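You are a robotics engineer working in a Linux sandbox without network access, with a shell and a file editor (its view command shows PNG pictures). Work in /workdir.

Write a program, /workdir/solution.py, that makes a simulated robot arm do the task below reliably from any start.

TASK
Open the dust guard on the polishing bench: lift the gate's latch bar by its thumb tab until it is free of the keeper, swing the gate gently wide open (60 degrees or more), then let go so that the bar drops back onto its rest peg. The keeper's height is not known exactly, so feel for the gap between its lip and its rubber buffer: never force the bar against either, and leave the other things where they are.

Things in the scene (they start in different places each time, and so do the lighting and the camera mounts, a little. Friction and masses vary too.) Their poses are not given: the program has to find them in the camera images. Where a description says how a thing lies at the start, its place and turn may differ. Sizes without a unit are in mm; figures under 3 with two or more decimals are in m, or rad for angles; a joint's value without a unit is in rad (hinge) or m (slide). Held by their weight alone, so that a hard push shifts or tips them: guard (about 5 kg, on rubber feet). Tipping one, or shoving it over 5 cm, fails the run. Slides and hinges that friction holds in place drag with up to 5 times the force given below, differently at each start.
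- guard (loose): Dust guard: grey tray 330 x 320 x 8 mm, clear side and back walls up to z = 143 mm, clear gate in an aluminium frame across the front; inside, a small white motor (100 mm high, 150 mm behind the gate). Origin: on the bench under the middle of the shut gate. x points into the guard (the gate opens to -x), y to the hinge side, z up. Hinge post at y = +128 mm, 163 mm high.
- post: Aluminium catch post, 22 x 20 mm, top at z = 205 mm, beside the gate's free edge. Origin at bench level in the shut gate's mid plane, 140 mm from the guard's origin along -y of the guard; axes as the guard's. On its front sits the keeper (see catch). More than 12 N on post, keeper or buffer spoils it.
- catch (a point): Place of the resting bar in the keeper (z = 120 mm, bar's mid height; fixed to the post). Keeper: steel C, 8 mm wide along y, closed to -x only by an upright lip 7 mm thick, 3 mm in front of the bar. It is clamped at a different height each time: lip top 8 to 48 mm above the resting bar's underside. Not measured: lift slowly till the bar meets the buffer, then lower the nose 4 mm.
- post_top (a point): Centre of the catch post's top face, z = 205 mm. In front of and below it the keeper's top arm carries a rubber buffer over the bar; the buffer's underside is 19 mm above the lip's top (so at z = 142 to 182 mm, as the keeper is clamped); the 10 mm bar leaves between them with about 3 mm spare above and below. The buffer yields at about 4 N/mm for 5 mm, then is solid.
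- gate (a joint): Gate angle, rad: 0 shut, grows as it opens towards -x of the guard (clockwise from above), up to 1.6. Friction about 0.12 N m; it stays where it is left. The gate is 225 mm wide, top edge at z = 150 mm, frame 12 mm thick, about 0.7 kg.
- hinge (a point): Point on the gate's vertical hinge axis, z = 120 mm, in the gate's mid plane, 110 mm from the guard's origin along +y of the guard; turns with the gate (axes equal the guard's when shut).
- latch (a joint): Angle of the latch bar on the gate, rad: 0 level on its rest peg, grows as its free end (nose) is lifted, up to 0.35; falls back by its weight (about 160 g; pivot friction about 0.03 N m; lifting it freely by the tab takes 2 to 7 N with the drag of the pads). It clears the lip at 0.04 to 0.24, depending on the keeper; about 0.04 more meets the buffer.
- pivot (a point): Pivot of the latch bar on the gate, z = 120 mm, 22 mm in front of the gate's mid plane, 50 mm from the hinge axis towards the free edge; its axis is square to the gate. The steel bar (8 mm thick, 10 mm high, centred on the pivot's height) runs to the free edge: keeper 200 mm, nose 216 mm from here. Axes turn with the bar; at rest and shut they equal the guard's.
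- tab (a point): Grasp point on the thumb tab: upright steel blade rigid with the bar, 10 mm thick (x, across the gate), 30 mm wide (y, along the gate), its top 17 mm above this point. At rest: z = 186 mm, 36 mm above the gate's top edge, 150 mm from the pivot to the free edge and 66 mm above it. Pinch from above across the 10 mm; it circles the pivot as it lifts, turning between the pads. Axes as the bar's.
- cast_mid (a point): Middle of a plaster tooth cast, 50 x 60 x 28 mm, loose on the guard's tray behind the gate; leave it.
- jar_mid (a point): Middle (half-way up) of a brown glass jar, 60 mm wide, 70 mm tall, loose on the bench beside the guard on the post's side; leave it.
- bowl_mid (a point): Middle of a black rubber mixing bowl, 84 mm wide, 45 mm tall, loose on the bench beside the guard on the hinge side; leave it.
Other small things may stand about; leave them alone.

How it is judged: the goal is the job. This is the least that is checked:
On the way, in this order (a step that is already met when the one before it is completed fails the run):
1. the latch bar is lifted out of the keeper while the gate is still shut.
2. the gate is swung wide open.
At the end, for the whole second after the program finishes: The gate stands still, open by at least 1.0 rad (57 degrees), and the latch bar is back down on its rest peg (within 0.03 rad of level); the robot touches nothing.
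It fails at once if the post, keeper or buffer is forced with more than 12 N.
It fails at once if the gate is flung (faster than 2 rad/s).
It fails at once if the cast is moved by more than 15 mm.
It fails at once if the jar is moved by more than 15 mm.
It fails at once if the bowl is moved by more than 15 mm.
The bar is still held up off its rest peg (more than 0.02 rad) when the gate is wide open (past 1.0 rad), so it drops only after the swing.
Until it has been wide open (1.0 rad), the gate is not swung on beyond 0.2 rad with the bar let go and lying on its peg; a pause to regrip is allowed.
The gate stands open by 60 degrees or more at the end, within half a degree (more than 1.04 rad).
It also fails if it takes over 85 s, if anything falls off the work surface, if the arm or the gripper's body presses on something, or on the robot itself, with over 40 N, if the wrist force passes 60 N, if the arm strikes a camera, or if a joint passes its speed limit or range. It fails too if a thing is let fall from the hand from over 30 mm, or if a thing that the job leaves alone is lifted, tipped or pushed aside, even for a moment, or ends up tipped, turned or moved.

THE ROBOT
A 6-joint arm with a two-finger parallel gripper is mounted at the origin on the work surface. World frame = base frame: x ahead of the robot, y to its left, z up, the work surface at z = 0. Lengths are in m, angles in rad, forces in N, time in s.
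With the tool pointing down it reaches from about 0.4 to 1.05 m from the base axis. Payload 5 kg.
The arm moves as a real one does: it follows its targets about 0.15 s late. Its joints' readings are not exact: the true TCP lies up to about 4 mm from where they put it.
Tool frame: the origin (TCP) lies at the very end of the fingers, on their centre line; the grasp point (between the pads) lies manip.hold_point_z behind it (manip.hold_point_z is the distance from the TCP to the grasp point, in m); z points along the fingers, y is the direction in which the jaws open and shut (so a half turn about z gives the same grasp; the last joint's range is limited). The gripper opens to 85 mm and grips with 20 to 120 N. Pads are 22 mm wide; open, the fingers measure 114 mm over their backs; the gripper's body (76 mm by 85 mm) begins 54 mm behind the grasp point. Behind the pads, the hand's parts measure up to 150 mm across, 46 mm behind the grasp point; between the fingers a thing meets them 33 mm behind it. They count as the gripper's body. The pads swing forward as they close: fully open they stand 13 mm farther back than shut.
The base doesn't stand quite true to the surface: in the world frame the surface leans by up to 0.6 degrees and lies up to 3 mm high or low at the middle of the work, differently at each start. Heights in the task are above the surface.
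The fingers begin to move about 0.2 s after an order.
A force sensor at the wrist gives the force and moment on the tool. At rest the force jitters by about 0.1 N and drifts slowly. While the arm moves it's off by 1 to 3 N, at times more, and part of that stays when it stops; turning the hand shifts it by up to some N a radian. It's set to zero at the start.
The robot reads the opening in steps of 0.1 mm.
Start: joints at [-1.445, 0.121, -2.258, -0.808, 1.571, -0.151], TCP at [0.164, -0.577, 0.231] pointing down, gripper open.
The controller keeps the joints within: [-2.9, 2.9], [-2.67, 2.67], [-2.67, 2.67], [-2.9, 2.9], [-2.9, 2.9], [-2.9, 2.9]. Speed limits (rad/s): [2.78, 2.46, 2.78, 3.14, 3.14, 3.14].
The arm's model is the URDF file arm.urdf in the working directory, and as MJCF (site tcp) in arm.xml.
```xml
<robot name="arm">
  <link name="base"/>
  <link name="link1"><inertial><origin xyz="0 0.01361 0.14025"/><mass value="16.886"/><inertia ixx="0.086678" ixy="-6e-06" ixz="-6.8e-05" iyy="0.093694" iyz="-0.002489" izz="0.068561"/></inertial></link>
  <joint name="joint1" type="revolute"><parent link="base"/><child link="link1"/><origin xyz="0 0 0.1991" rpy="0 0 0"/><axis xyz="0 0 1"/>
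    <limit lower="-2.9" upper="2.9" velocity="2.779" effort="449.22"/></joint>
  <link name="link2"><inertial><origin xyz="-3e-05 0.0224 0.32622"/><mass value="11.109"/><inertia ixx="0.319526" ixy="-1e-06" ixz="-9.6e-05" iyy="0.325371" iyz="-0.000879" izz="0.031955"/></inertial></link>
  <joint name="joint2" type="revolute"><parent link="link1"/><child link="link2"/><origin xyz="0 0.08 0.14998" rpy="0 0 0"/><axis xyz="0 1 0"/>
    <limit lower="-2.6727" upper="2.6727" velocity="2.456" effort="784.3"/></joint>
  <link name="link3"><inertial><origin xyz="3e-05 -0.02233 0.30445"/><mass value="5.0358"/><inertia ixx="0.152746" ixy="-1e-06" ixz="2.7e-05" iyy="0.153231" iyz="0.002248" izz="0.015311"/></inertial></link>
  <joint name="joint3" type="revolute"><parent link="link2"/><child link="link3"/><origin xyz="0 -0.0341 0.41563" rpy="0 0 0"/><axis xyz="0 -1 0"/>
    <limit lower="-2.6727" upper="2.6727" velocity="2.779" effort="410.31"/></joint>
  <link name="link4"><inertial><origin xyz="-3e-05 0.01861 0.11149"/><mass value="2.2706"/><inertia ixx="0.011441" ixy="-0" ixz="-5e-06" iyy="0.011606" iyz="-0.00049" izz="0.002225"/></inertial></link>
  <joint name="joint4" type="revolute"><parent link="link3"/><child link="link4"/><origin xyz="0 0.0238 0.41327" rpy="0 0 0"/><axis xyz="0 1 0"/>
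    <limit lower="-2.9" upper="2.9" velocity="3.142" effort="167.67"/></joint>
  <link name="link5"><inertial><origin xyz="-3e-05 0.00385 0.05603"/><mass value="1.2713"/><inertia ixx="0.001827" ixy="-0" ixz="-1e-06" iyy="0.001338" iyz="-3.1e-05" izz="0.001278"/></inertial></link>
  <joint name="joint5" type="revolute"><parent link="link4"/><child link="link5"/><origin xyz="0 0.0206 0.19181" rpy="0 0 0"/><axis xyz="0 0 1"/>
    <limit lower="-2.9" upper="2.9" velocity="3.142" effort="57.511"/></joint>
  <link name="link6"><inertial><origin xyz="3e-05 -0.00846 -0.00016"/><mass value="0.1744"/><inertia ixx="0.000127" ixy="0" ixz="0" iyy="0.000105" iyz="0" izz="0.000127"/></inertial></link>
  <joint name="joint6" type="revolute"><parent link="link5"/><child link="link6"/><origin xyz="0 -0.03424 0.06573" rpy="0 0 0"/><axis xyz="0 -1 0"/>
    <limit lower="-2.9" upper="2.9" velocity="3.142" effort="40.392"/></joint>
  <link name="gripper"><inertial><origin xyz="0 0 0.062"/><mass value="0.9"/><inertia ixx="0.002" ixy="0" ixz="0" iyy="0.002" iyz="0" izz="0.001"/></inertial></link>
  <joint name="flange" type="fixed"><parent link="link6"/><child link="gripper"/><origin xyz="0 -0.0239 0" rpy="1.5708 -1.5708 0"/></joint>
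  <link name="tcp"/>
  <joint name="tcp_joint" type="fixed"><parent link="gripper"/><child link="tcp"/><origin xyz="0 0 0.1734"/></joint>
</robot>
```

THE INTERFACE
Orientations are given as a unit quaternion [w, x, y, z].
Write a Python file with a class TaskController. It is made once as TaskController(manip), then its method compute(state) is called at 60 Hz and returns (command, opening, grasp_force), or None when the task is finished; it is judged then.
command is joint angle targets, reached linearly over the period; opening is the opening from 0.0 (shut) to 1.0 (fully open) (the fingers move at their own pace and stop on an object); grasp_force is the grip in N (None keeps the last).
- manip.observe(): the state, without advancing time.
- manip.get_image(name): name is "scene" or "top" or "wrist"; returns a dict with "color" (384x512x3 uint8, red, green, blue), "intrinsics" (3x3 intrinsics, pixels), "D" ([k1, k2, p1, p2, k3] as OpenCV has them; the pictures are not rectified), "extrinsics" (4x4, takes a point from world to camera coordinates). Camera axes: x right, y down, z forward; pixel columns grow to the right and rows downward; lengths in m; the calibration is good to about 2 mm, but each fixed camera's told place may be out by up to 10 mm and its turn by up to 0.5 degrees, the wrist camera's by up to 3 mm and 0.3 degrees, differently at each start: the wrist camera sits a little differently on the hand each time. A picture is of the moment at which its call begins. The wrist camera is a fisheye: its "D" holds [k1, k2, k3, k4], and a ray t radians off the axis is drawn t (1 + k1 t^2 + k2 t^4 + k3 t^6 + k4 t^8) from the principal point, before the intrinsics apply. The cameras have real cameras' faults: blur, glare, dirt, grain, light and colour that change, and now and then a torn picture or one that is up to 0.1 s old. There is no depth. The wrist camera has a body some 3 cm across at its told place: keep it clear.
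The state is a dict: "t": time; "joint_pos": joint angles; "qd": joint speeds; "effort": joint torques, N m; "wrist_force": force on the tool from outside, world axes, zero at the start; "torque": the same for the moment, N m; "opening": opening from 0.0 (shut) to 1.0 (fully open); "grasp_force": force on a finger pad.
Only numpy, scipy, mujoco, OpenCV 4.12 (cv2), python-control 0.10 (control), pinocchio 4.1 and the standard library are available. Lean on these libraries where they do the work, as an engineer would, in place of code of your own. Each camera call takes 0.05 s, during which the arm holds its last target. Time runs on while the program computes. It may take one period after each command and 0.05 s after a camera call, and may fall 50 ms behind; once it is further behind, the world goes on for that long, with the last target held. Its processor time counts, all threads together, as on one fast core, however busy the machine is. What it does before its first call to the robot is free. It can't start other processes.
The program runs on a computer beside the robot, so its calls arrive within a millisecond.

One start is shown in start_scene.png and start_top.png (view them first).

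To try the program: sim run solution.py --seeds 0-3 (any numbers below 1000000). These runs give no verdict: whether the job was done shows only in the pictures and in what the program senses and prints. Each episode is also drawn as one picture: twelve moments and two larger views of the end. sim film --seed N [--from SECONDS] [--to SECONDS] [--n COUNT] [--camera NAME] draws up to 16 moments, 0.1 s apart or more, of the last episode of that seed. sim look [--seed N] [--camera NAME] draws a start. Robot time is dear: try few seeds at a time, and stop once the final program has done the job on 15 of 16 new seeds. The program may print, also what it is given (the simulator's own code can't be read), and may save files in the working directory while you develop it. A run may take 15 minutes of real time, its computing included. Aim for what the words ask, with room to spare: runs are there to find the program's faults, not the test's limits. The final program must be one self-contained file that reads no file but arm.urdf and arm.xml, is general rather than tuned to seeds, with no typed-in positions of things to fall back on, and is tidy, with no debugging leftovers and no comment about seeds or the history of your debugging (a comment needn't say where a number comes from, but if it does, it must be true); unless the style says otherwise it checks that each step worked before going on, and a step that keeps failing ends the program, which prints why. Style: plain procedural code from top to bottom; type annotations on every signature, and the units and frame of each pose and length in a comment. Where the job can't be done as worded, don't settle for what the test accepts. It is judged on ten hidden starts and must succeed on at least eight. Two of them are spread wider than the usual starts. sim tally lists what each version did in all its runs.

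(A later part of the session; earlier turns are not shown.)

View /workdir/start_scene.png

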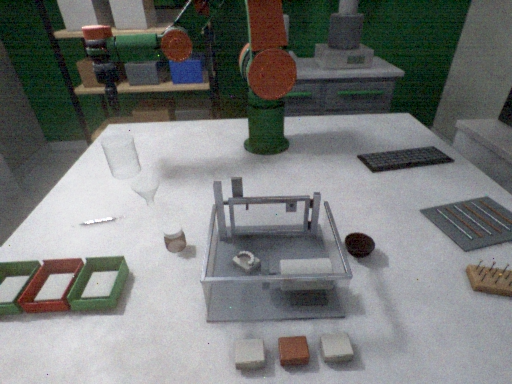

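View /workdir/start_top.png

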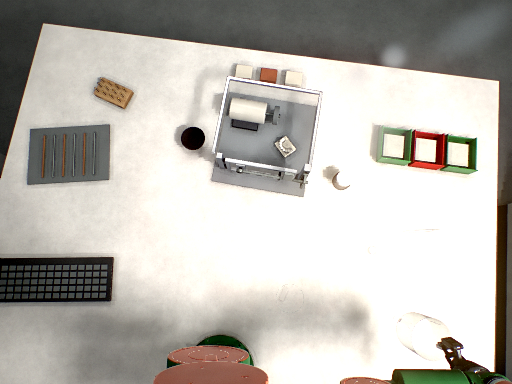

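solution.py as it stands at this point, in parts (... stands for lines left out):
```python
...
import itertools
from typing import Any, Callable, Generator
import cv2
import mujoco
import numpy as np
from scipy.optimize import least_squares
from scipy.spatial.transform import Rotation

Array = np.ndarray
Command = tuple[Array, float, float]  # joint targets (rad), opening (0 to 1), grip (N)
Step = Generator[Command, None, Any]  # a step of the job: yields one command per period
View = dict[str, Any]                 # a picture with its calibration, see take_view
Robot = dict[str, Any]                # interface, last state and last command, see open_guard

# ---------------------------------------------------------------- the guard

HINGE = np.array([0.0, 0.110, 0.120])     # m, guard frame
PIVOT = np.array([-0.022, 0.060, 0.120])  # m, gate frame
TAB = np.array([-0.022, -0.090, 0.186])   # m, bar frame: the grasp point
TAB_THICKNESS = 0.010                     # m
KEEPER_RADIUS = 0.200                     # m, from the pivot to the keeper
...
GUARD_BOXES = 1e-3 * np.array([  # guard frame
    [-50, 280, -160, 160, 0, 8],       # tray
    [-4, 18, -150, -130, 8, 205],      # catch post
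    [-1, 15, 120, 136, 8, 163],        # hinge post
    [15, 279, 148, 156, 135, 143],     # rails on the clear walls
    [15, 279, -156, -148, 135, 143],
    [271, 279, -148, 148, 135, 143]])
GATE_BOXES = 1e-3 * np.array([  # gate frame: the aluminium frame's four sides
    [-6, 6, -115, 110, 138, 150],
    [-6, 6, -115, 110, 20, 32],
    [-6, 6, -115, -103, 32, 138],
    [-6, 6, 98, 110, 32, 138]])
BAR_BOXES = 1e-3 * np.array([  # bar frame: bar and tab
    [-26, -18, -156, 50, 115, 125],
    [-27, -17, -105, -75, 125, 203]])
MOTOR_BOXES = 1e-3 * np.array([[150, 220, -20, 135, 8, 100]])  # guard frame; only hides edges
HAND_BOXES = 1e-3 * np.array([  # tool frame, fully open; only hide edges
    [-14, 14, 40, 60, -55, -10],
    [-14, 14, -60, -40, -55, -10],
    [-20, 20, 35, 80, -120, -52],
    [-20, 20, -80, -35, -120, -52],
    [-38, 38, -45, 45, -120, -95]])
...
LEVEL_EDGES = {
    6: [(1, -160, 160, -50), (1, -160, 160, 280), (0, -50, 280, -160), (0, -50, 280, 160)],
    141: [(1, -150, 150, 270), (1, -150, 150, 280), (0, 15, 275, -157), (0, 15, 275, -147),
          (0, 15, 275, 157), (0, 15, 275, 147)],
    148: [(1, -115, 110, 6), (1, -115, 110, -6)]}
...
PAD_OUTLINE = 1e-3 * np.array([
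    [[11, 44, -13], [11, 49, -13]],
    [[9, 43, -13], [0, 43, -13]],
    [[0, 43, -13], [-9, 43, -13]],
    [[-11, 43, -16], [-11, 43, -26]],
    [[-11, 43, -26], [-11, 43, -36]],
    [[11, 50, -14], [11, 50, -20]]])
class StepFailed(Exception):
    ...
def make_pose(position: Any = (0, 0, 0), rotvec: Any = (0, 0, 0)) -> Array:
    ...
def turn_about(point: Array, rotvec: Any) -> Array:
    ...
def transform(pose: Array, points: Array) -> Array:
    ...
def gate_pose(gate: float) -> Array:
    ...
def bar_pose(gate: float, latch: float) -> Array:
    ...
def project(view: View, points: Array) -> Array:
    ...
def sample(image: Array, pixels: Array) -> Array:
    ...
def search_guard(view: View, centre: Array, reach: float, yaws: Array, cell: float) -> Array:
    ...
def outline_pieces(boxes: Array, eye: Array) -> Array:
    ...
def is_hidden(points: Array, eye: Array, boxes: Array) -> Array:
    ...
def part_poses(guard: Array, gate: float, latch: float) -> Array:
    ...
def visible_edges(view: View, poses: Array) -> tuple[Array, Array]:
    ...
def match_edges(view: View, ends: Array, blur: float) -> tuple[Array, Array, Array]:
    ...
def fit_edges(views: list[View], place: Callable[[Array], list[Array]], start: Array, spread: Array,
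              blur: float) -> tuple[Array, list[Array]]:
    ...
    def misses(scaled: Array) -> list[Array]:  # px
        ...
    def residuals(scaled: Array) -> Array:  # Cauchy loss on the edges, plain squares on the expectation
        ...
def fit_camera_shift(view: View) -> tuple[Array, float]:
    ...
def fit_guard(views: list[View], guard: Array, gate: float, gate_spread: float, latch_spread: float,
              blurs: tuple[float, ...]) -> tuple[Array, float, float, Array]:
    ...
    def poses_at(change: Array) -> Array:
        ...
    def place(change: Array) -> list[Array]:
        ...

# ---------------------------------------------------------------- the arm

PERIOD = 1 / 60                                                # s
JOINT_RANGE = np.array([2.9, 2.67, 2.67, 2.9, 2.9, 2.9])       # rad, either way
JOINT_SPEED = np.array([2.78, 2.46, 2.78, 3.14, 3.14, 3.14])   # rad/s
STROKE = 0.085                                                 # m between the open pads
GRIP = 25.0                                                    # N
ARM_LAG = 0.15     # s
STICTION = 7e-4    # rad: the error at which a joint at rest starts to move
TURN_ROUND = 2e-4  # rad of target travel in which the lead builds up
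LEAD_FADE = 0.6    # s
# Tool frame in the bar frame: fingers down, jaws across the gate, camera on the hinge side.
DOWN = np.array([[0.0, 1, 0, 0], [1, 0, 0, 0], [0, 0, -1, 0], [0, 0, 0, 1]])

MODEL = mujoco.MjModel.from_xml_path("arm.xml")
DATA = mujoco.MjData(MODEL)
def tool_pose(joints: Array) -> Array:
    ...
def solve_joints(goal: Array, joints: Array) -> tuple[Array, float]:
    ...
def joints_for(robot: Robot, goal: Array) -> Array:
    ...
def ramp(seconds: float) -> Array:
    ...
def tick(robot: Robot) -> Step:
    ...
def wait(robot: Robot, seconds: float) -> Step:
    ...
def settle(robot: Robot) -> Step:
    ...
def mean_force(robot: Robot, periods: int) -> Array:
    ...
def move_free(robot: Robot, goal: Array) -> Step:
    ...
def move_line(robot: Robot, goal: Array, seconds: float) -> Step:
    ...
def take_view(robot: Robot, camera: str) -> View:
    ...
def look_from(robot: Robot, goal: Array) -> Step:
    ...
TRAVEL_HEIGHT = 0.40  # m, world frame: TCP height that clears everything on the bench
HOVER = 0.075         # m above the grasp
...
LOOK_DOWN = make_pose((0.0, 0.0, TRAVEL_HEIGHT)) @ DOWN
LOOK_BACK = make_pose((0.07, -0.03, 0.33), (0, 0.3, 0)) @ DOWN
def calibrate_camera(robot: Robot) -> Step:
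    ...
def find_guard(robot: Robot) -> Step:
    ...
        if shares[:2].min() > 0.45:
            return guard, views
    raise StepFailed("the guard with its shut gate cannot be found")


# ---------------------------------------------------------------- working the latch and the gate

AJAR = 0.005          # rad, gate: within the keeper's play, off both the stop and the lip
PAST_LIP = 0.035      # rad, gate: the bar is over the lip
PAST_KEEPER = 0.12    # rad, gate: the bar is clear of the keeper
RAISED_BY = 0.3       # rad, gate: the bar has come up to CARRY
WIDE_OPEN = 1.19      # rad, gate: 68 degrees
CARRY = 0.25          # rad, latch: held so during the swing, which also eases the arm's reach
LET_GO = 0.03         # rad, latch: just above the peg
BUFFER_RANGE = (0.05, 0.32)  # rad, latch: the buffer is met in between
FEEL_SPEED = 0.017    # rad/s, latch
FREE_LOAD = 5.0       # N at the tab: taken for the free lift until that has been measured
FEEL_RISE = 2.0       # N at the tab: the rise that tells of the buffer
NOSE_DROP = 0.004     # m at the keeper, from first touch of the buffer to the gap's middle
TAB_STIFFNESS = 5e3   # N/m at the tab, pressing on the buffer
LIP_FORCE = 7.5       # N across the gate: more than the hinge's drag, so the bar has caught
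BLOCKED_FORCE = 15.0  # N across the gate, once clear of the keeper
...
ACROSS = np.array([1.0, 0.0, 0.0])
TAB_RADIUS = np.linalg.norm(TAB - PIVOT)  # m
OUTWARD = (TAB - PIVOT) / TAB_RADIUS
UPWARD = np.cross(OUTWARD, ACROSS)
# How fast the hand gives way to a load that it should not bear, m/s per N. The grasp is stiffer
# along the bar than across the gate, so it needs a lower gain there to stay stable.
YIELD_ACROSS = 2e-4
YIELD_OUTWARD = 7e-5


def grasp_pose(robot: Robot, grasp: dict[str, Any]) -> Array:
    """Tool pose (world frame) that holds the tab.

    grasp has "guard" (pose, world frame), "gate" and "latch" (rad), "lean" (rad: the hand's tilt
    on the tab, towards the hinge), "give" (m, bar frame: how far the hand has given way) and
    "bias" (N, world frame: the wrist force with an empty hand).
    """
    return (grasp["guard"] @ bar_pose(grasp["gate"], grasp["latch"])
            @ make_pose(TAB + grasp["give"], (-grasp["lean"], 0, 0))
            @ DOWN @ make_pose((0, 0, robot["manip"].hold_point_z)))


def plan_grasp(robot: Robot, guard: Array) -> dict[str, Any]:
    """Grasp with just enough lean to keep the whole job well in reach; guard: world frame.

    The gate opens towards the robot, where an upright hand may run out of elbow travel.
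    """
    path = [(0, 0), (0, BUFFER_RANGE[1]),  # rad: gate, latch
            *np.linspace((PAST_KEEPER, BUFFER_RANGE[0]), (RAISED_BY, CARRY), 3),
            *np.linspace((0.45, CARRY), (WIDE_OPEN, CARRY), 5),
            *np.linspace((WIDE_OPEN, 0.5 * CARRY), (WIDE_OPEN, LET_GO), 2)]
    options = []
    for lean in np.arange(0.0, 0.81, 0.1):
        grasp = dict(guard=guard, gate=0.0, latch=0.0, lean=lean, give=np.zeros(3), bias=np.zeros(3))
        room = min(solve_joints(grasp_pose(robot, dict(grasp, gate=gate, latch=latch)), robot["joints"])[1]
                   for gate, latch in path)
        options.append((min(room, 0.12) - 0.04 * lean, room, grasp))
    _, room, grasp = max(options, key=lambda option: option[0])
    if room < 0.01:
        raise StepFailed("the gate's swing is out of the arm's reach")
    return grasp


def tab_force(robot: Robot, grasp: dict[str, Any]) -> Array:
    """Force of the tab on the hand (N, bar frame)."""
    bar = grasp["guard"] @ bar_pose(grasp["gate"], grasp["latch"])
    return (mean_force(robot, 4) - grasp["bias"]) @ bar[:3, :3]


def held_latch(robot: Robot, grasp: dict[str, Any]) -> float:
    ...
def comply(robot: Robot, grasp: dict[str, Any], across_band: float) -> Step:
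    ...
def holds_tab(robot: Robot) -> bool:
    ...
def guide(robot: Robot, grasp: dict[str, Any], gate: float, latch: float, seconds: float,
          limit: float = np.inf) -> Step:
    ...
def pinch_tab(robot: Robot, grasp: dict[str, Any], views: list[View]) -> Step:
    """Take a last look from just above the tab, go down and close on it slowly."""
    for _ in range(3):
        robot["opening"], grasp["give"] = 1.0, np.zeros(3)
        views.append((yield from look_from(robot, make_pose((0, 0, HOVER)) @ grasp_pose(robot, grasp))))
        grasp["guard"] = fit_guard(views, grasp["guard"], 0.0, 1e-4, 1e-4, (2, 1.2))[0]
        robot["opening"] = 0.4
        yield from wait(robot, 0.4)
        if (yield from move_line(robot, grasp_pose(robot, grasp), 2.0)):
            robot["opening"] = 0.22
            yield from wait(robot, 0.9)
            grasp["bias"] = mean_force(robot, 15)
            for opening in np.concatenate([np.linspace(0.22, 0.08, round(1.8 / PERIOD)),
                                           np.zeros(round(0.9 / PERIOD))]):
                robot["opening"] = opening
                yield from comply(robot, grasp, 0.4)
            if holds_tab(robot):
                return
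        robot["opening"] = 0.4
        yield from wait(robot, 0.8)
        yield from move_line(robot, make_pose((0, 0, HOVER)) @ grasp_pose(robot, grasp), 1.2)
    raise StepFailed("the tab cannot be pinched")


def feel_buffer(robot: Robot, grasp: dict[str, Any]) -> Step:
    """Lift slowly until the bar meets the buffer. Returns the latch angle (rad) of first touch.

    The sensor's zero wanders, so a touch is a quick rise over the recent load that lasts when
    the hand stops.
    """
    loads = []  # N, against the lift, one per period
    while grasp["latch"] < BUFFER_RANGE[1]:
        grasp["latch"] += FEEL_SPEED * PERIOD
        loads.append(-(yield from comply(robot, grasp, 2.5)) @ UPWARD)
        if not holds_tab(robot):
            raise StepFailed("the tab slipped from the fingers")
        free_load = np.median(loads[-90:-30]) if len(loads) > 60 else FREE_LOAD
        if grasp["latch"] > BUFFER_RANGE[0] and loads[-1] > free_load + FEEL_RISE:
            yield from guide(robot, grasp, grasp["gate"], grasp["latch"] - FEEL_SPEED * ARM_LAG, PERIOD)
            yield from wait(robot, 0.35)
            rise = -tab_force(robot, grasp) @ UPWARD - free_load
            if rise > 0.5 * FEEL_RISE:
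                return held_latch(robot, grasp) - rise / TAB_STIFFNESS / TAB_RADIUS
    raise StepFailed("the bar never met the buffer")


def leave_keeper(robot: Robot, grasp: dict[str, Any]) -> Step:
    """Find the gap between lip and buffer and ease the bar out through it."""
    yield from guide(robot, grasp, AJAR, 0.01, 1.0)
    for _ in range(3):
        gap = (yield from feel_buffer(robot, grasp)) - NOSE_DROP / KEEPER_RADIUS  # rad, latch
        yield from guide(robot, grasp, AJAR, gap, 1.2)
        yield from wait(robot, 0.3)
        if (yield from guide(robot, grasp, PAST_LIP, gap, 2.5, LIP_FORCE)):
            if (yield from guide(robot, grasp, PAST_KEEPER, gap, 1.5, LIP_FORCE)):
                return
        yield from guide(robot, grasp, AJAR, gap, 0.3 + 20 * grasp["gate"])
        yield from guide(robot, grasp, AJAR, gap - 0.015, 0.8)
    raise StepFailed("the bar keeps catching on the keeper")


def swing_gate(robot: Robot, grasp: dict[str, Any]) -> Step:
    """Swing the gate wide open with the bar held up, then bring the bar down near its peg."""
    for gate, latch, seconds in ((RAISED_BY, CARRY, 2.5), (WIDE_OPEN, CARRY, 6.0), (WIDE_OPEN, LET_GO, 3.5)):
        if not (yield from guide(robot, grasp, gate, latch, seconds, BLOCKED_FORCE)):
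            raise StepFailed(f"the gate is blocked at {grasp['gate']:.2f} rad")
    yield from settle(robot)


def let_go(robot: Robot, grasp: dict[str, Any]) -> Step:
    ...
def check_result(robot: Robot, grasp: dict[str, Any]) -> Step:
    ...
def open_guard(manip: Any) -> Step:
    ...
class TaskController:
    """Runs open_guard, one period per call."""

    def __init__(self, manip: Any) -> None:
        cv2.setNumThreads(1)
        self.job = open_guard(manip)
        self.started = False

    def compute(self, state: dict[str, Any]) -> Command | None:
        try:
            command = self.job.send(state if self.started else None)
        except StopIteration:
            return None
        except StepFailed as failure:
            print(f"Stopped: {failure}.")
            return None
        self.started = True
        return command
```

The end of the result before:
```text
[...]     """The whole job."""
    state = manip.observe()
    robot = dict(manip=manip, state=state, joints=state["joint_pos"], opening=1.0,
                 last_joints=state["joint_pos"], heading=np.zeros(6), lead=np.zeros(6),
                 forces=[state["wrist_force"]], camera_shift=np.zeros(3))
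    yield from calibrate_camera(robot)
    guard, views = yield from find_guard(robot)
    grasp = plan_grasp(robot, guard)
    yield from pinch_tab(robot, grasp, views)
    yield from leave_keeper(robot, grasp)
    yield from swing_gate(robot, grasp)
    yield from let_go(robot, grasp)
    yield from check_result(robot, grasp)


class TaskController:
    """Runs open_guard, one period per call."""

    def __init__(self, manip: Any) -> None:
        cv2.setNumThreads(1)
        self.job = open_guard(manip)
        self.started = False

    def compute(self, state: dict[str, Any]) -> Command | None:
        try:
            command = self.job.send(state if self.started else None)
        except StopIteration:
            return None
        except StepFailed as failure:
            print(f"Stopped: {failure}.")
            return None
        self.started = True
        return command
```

```bash
cd /workdir; python - <<'E'
exec(open('dev/ed.py').read())
rep('''Step = Generator[Command, None, Any]  # a step of the job: yields one command per period
View = dict[str, Any]                 # a picture with its calibration, see take_view
Robot = dict[str, Any]                # interface, last state and last command, see open_guard
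''','''State = dict[str, Any]                # what the robot reports each period
Step = Generator[Command, State, Any]  # a step of the job: yields one command per period
View = dict[str, Any]                 # a picture with its calibration, see take_view
Robot = dict[str, Any]                # interface, last state and last command, see open_guard
Grasp = dict[str, Any]                # how the hand holds the tab, see grasp_pose
''')
import re
s=s.replace('grasp: dict[str, Any]','grasp: Grasp').replace('guard: Array) -> dict[str, Any]','guard: Array) -> Grasp').replace('state: dict[str, Any]','state: State')
for a in ('Command = tuple[Array, float, float]','State = dict[str, Any]','View = dict[str, Any]','Robot = dict[str, Any]','Grasp = dict[str, Any]'): rep(a+' ',a+'  ')
rep("AJAR = 0.005          #","PINCH_AT = 0.002      # rad, gate: so that a small error in the pinch doesn't press on the stop\nAJAR = 0.006          #")
rep('gate=0.0, latch=0.0, lean=lean','gate=PINCH_AT, latch=0.0, lean=lean')
rep('''            robot["opening"] = 0.22
''','''            robot["opening"] = 0.2
''')
rep('np.linspace(0.22, 0.08, round(1.8 / PERIOD))','np.linspace(0.2, 0.09, round(3.0 / PERIOD))')
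rep('''that lasts when
    the hand stops.
    """
    loads = []  # N, against the lift, one per period
''','''that lasts when
    the hand stops, or comes again at the same place.
    """
    loads = []            # N, against the lift, one per period
    last_stop = -np.inf   # rad, latch
''')
rep('''            if rise > 0.5 * FEEL_RISE:
                return held_latch(robot, grasp) - rise / TAB_STIFFNESS / TAB_RADIUS
''','''            if rise > 0.5 * FEEL_RISE or grasp["latch"] < last_stop + 0.008:
                return held_latch(robot, grasp) - rise / TAB_STIFFNESS / TAB_RADIUS
            last_stop = grasp["latch"]
''')
between('def leave_keeper','def swing_gate','''def leave_keeper(robot: Robot, grasp: Grasp) -> Step:
    """Find the gap between lip and buffer and ease the bar out through it."""
    first_period = len(robot["forces"])
    yield from guide(robot, grasp, AJAR, 0.01, 1.0)
    for _ in range(3):
        gap = (yield from feel_buffer(robot, grasp)) - NOSE_DROP / KEEPER_RADIUS  # rad, latch
        yield from guide(robot, grasp, AJAR, gap, 1.2)
        yield from wait(robot, 0.3)
        if ((yield from guide(robot, grasp, PAST_LIP, gap, 2.5, LIP_FORCE))
                and (yield from guide(robot, grasp, PAST_KEEPER, gap, 1.5, LIP_FORCE))):
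            bar = grasp["guard"] @ bar_pose(AJAR, gap)  # world frame
            forces = (robot["forces"][first_period:] - grasp["bias"]) @ bar[:3, :3]  # N, bar frame
            print(f"Out of the keeper at {gap:.3f} rad; the tab took at most {(-forces @ UPWARD).max():.1f} N "
                  f"to lift and {np.abs(forces @ ACROSS).max():.1f} N across the gate.")
            return
        print("The bar caught on the keeper; feeling for the gap again.")
        yield from guide(robot, grasp, AJAR, gap, 0.3 + 20 * grasp["gate"])
        yield from guide(robot, grasp, AJAR, gap - 0.015, 0.8)
    raise StepFailed("the bar keeps catching on the keeper")


''')
rep("STICTION = 7e-4    # rad: the error at which a joint at rest starts to move","STICTION = 7e-4    # rad: a little under the error at which a joint at rest starts to move")
rep("GRIP = 25.0","GRIP = 25.0")
save()
E
sed -n 20,28p solution.py; sim run solution.py --seeds 200-203
```

```text
Array = np.ndarray
Command = tuple[Array, float, float]   # joint targets (rad), opening (0 to 1), grip (N)
State = dict[str, Any]                 # what the robot reports each period
Step = Generator[Command, State, Any]  # a step of the job: yields one command per period
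View = dict[str, Any]                  # a picture with its calibration, see take_view
Robot = dict[str, Any]                 # interface, last state and last command, see open_guard
Grasp = dict[str, Any]                 # how the hand holds the tab, see grasp_pose

# ---------------------------------------------------------------- the guard
seed 200: ran (48.73 s, 0.49 s of it while the program computed)
  peaks (forces smoothed over 0.04 s; joint_speed as a share of its limit): {'wrist_N': 14.09, 'joint_speed': 0.35}
  printed:
    Out of the keeper at 0.089 rad; the tab took at most 6.1 N to lift and 3.1 N across the gate.
    Done: gate seen open by 68.3 degrees, latch bar at -0.007 rad.
seed 201: ran (47.84 s, 0.49 s of it while the program computed)
  peaks (forces smoothed over 0.04 s; joint_speed as a share of its limit): {'wrist_N': 7.85, 'joint_speed': 0.34}
  printed:
    Out of the keeper at 0.079 rad; the tab took at most 5.2 N to lift and 3.9 N across the gate.
    Done: gate seen open by 68.8 degrees, latch bar at -0.006 rad.
seed 202: ran (49.93 s, 0.55 s of it while the program computed)
  peaks (forces smoothed over 0.04 s; joint_speed as a share of its limit): {'wrist_N': 11.79, 'joint_speed': 0.36}
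  printed:
    Out of the keeper at 0.091 rad; the tab took at most 6.8 N to lift and 3.7 N across the gate.
    Done: gate seen open by 68.2 degrees, latch bar at -0.001 rad.
seed 203: ran (52.14 s, 0.47 s of it while the program computed)
  peaks (forces smoothed over 0.04 s; joint_speed as a share of its limit): {'wrist_N': 16.32, 'joint_speed': 0.35}
  printed:
    Out of the keeper at 0.153 rad; the tab took at most 9.0 N to lift and 2.3 N across the gate.
    Done: gate seen open by 68.6 degrees, latch bar at -0.010 rad.
seed 200 drawn, picture: /workdir/pics/film_42_200.png
seed 201 drawn, picture: /workdir/pics/film_42_201.png
seed 202 drawn, picture: /workdir/pics/film_42_202.png
seed 203 drawn, picture: /workdir/pics/film_42_203.png
4 run
```

```bash
cd /workdir; sim run solution.py --seeds 204-207; sim run solution.py --seeds 208-211
```

```text
seed 204: ran (52.78 s, 0.56 s of it while the program computed)
  peaks (forces smoothed over 0.04 s; joint_speed as a share of its limit): {'wrist_N': 8.05, 'joint_speed': 0.34}
  printed:
    Out of the keeper at 0.163 rad; the tab took at most 6.3 N to lift and 2.5 N across the gate.
    Done: gate seen open by 68.3 degrees, latch bar at -0.004 rad.
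seed 205: ran (51.28 s, 0.57 s of it while the program computed)
  peaks (forces smoothed over 0.04 s; joint_speed as a share of its limit): {'wrist_N': 9.9, 'joint_speed': 0.33}
  printed:
    Out of the keeper at 0.144 rad; the tab took at most 6.2 N to lift and 4.1 N across the gate.
    Done: gate seen open by 69.1 degrees, latch bar at -0.003 rad.
seed 206: ran (55.93 s, 0.67 s of it while the program computed)
  peaks (forces smoothed over 0.04 s; joint_speed as a share of its limit): {'wrist_N': 8.03, 'joint_speed': 0.35}
  printed:
    Out of the keeper at 0.214 rad; the tab took at most 6.6 N to lift and 2.9 N across the gate.
    Done: gate seen open by 68.3 degrees, latch bar at -0.010 rad.
seed 207: ran (46.57 s, 0.53 s of it while the program computed)
  peaks (forces smoothed over 0.04 s; joint_speed as a share of its limit): {'wrist_N': 12.52, 'joint_speed': 0.33}
  printed:
    Out of the keeper at 0.061 rad; the tab took at most 6.4 N to lift and 2.4 N across the gate.
    Done: gate seen open by 68.7 degrees, latch bar at -0.007 rad.
seed 204 drawn, picture: /workdir/pics/film_46_204.png
seed 205 drawn, picture: /workdir/pics/film_46_205.png
seed 206 drawn, picture: /workdir/pics/film_46_206.png
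seed 207 drawn, picture: /workdir/pics/film_46_207.png
4 run
seed 208: ran (55.49 s, 0.51 s of it while the program computed)
  peaks (forces smoothed over 0.04 s; joint_speed as a share of its limit): {'wrist_N': 12.48, 'joint_speed': 0.35}
  printed:
    Out of the keeper at 0.209 rad; the tab took at most 7.4 N to lift and 3.2 N across the gate.
    Done: gate seen open by 68.8 degrees, latch bar at -0.003 rad.
seed 209: ran (54.94 s, 0.47 s of it while the program computed)
  peaks (forces smoothed over 0.04 s; joint_speed as a share of its limit): {'wrist_N': 14.34, 'joint_speed': 0.34}
  printed:
    Out of the keeper at 0.206 rad; the tab took at most 7.5 N to lift and 4.3 N across the gate.
    Done: gate seen open by 68.5 degrees, latch bar at -0.012 rad.
seed 210: ran (54.48 s, 0.53 s of it while the program computed)
  peaks (forces smoothed over 0.04 s; joint_speed as a share of its limit): {'wrist_N': 18.4, 'joint_speed': 0.33}
  printed:
    Out of the keeper at 0.199 rad; the tab took at most 7.7 N to lift and 2.7 N across the gate.
    Done: gate seen open by 68.7 degrees, latch bar at 0.002 rad.
seed 211: ran (55.68 s, 0.53 s of it while the program computed)
  peaks (forces smoothed over 0.04 s; joint_speed as a share of its limit): {'wrist_N': 11.54, 'joint_speed': 0.34}
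  printed:
    Out of the keeper at 0.207 rad; the tab took at most 6.9 N to lift and 4.0 N across the gate.
    Done: gate seen open by 68.5 degrees, latch bar at -0.007 rad.
seed 208 drawn, picture: /workdir/pics/film_50_208.png
seed 209 drawn, picture: /workdir/pics/film_50_209.png
seed 210 drawn, picture: /workdir/pics/film_50_210.png
seed 211 drawn, picture: /workdir/pics/film_50_211.png
4 run
```

```bash
cd /workdir; sim run solution.py --seeds 212-215; sim tally; python - <<'E'
import cv2,numpy as np,glob
T=[];Df=[]
for s in range(200,216):
    I=cv2.imread(glob.glob('pics/film_*_%d.png'%s)[-1]); T.append(cv2.resize(I[675:,:600],(450,338),interpolation=cv2.INTER_AREA))
    a,b=[cv2.GaussianBlur(np.log(cv2.cvtColor(x,cv2.COLOR_BGR2GRAY).astype('float32')+20),(0,0),.7) for x in (I[:225,:300],I[450:675,900:])]
    d=a-b; d-=cv2.GaussianBlur(d,(0,0),4); Df.append(cv2.resize((128+d*300).clip(0,255).astype('uint8'),(450,338)))
for n,L in (('a',T),('b',Df)): cv2.imwrite('pics/%s.png'%n,np.vstack([np.hstack(L[i:i+4]) for i in range(0,16,4)]))
E
```

View /workdir/pics/a.png

View /workdir/pics/b.png

```text
seed 212: ran (52.75 s, 0.57 s of it while the program computed)
  peaks (forces smoothed over 0.04 s; joint_speed as a share of its limit): {'wrist_N': 9.55, 'joint_speed': 0.35}
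  printed:
    Out of the keeper at 0.160 rad; the tab took at most 5.2 N to lift and 2.6 N across the gate.
    Done: gate seen open by 68.2 degrees, latch bar at -0.004 rad.
seed 213: ran (50.69 s, 0.49 s of it while the program computed)
  peaks (forces smoothed over 0.04 s; joint_speed as a share of its limit): {'wrist_N': 17.78, 'joint_speed': 0.35}
  printed:
    Out of the keeper at 0.128 rad; the tab took at most 7.1 N to lift and 3.3 N across the gate.
    Done: gate seen open by 68.8 degrees, latch bar at 0.001 rad.
seed 214: ran (48.14 s, 0.47 s of it while the program computed)
  peaks (forces smoothed over 0.04 s; joint_speed as a share of its limit): {'wrist_N': 12.18, 'joint_speed': 0.34}
  printed:
    Out of the keeper at 0.085 rad; the tab took at most 6.5 N to lift and 4.5 N across the gate.
    Done: gate seen open by 68.2 degrees, latch bar at -0.018 rad.
seed 215: ran (57.85 s, 0.5 s of it while the program computed)
  peaks (forces smoothed over 0.04 s; joint_speed as a share of its limit): {'wrist_N': 8.28, 'joint_speed': 0.35}
  printed:
    Out of the keeper at 0.246 rad; the tab took at most 5.5 N to lift and 4.5 N across the gate.
    Done: gate seen open by 68.3 degrees, latch bar at -0.012 rad.
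seed 212 drawn, picture: /workdir/pics/film_54_212.png
seed 213 drawn, picture: /workdir/pics/film_54_213.png
seed 214 drawn, picture: /workdir/pics/film_54_214.png
seed 215 drawn, picture: /workdir/pics/film_54_215.png
4 run
version 1, dev/probe0.py: 1 runs, on seeds 1; peak wrist force 0 N, highest fall 0 mm, largest shift of a thing to be left alone 0 mm
version 2, dev/probe1.py: 1 runs, on seeds 1; peak wrist force 2 N, highest fall 0 mm, largest shift of a thing to be left alone 0 mm
version 3, dev/probe2.py: 26 runs, on seeds 2-7,100-119; peak wrist force 0 N, highest fall 0 mm, largest shift of a thing to be left alone 0 mm
version 4, dev/dbg.py: 1 runs, on seeds 1; peak wrist force 21 N, highest fall 0 mm, largest shift of a thing to be left alone 0 mm
version 5, dev/dbg.py: 2 runs, on seeds 3-4; peak wrist force 26 N, highest fall 0 mm, largest shift of a thing to be left alone 0 mm
version 6, dev/dbg.py: 2 runs, on seeds 3-4; peak wrist force 18 N, highest fall 0 mm, largest shift of a thing to be left alone 0 mm
version 7, dev/dbg_lip.py: 1 runs, on seeds 2; peak wrist force 12 N, highest fall 0 mm, largest shift of a thing to be left alone 0 mm
version 8, dev/dbg.py: 4 runs, on seeds 102-103,115-116; peak wrist force 13 N, highest fall 0 mm, largest shift of a thing to be left alone 0 mm
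version 9, solution.py as it stands: 16 runs, on seeds 200-215; peak wrist force 18 N, highest fall 0 mm, largest shift of a thing to be left alone 0 mm
```

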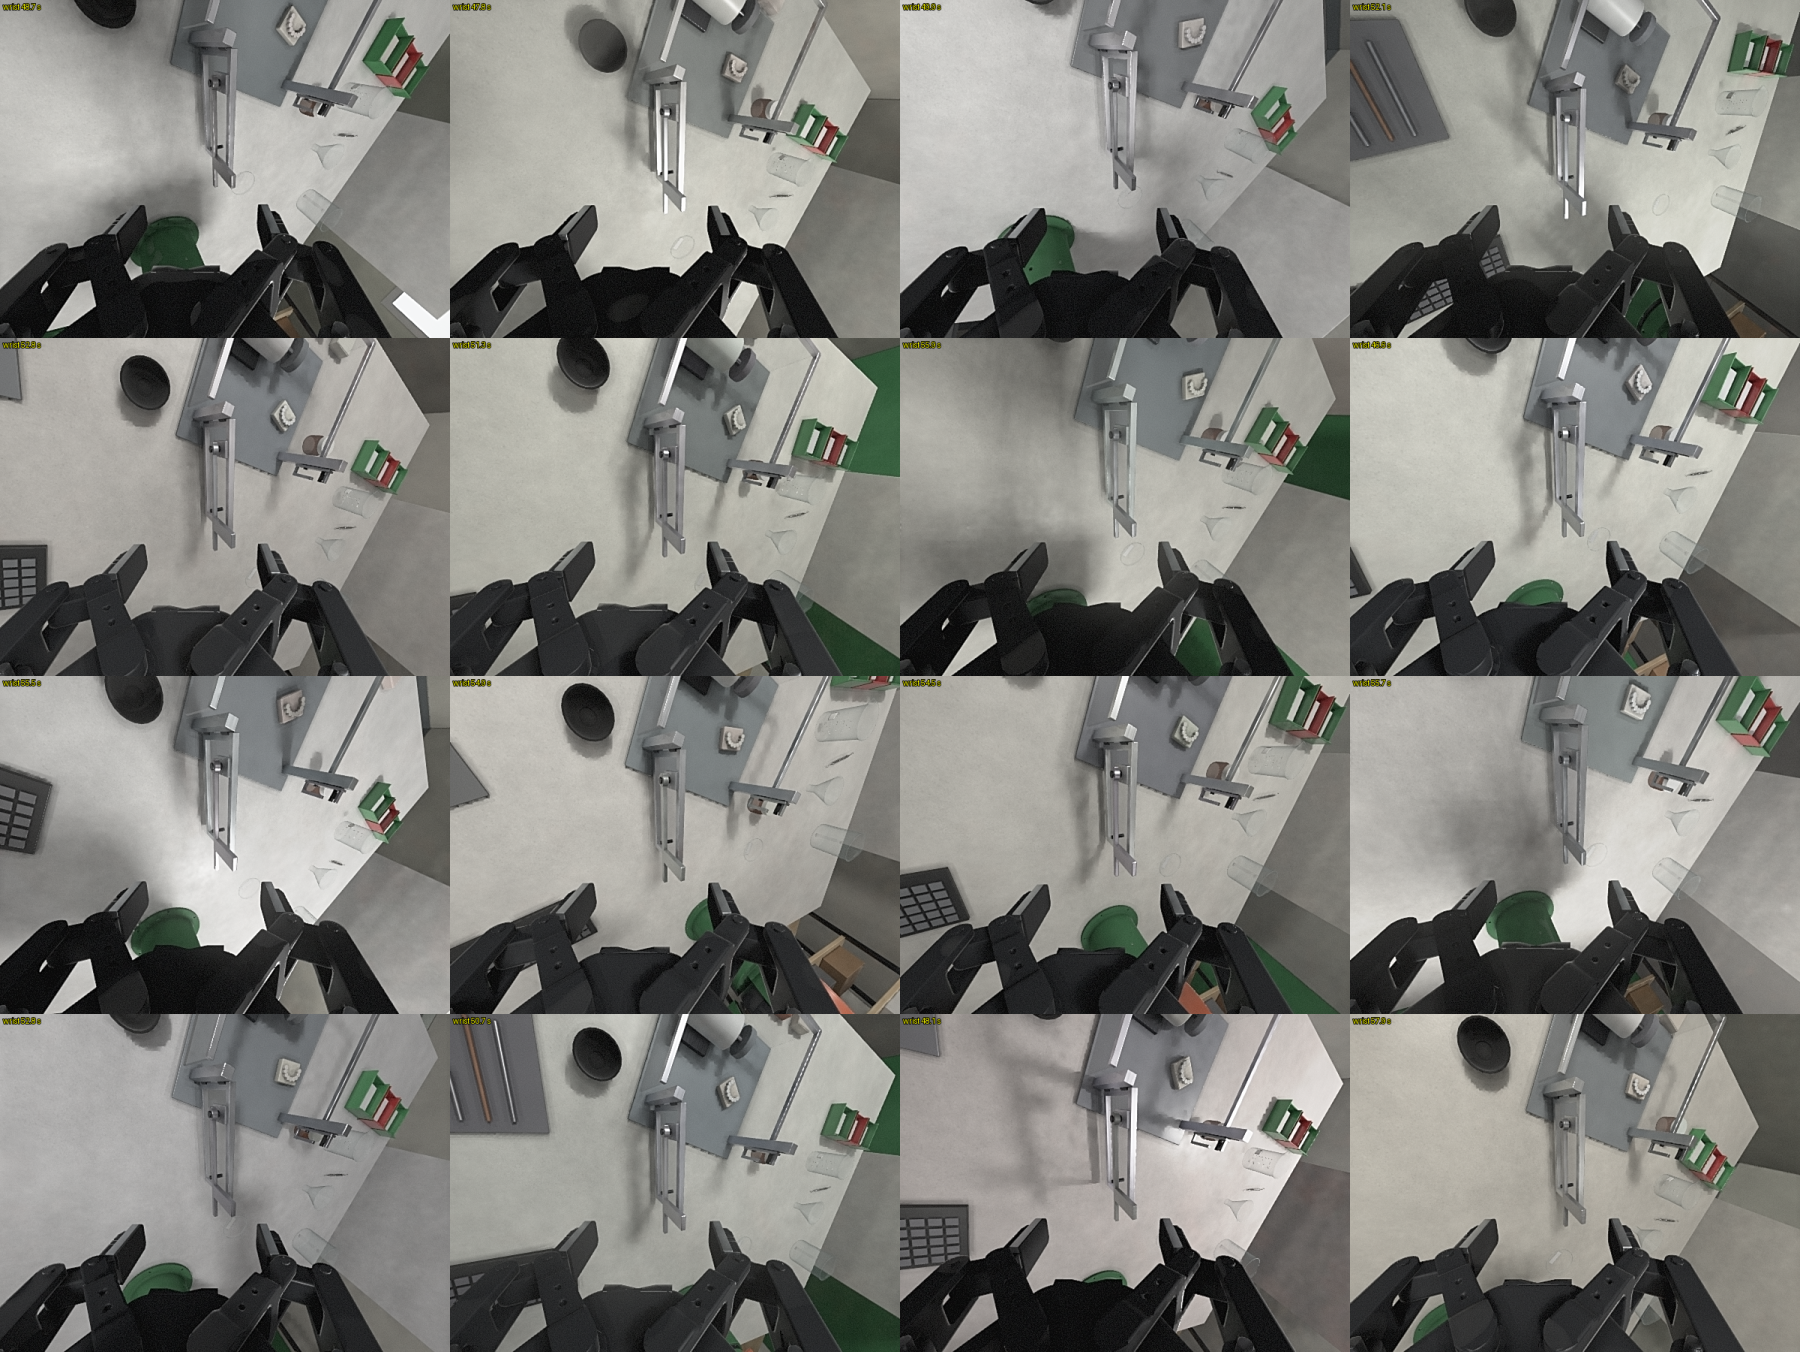

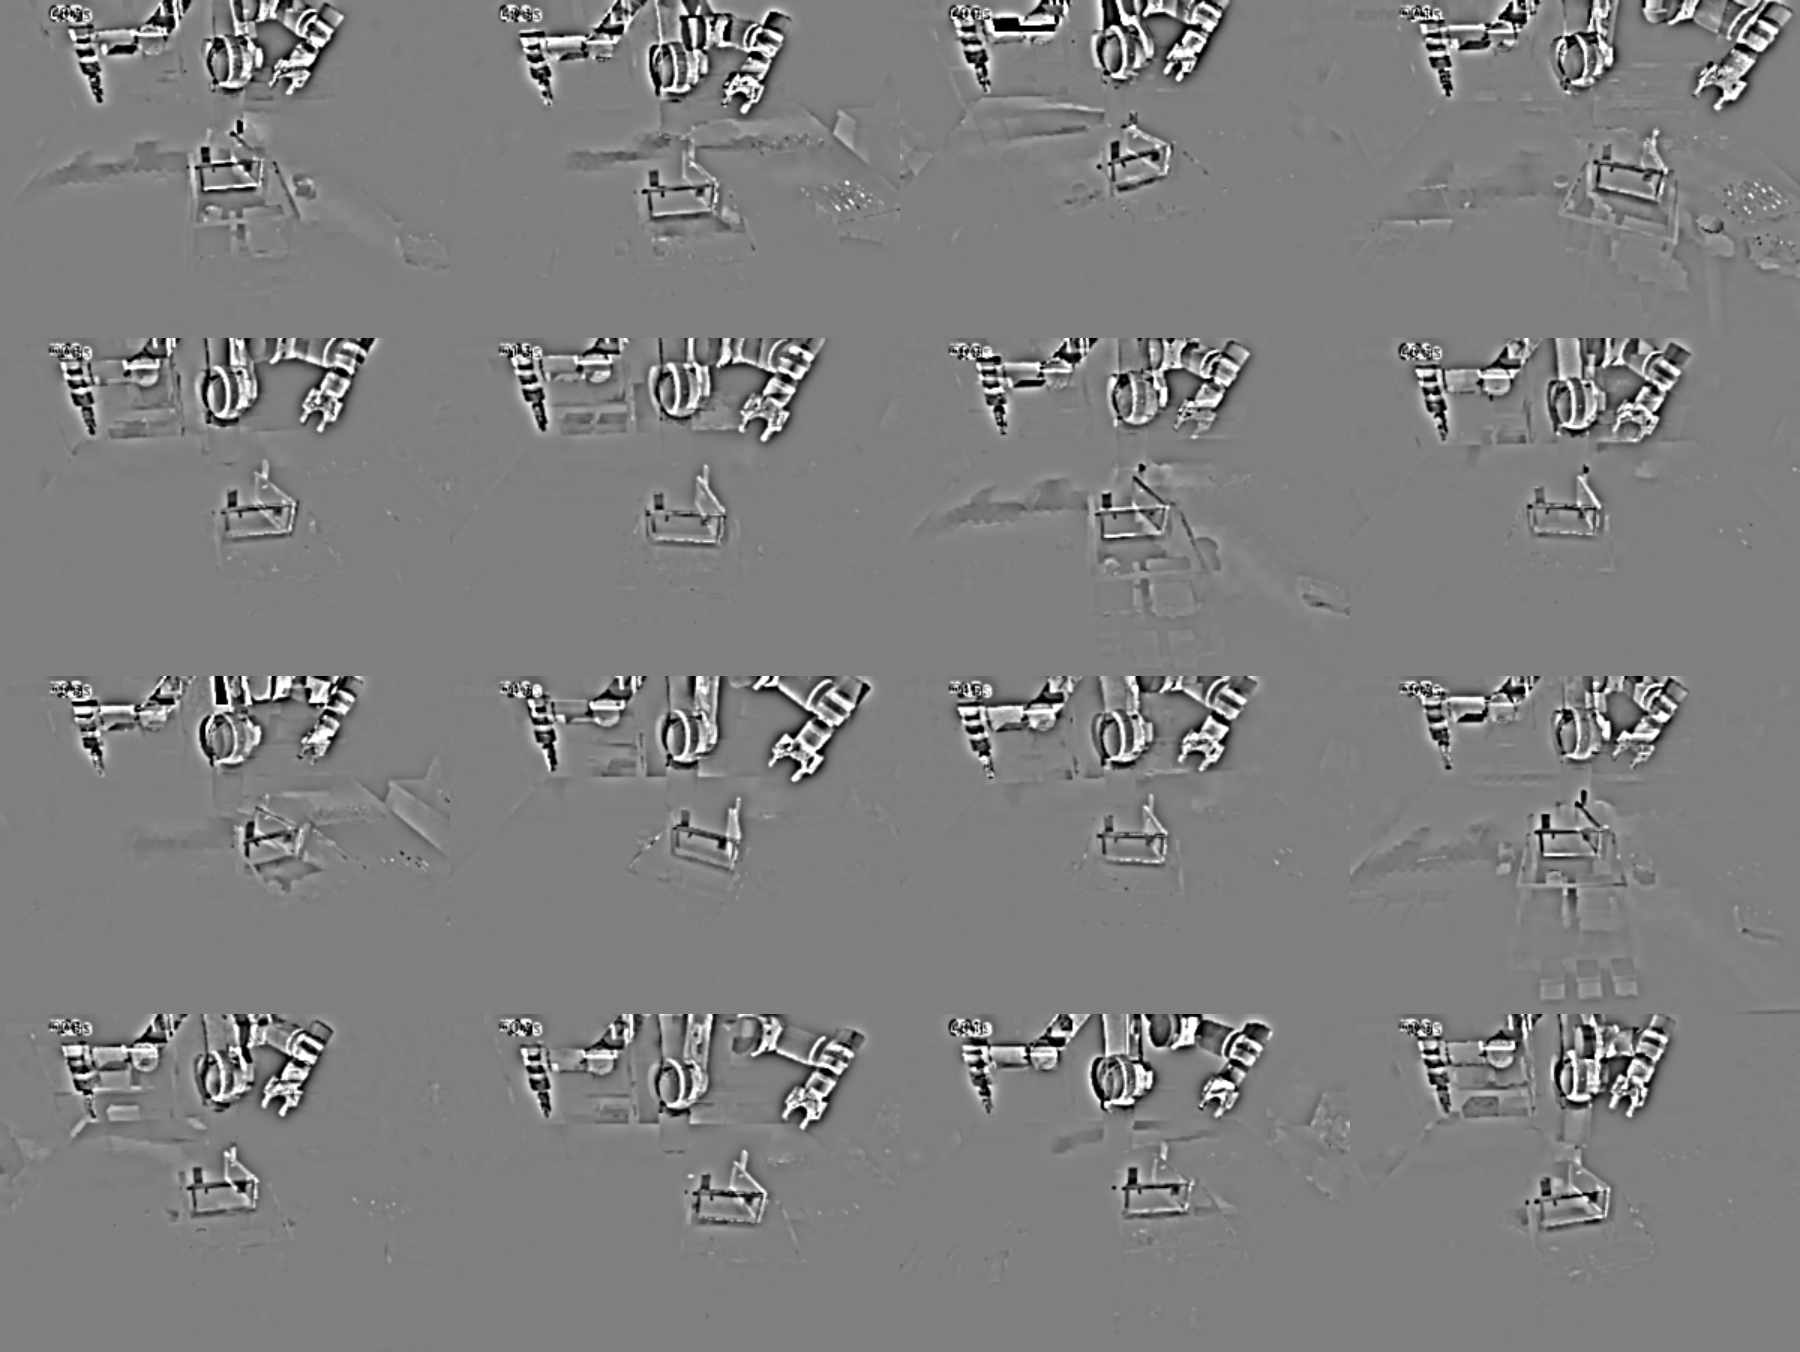

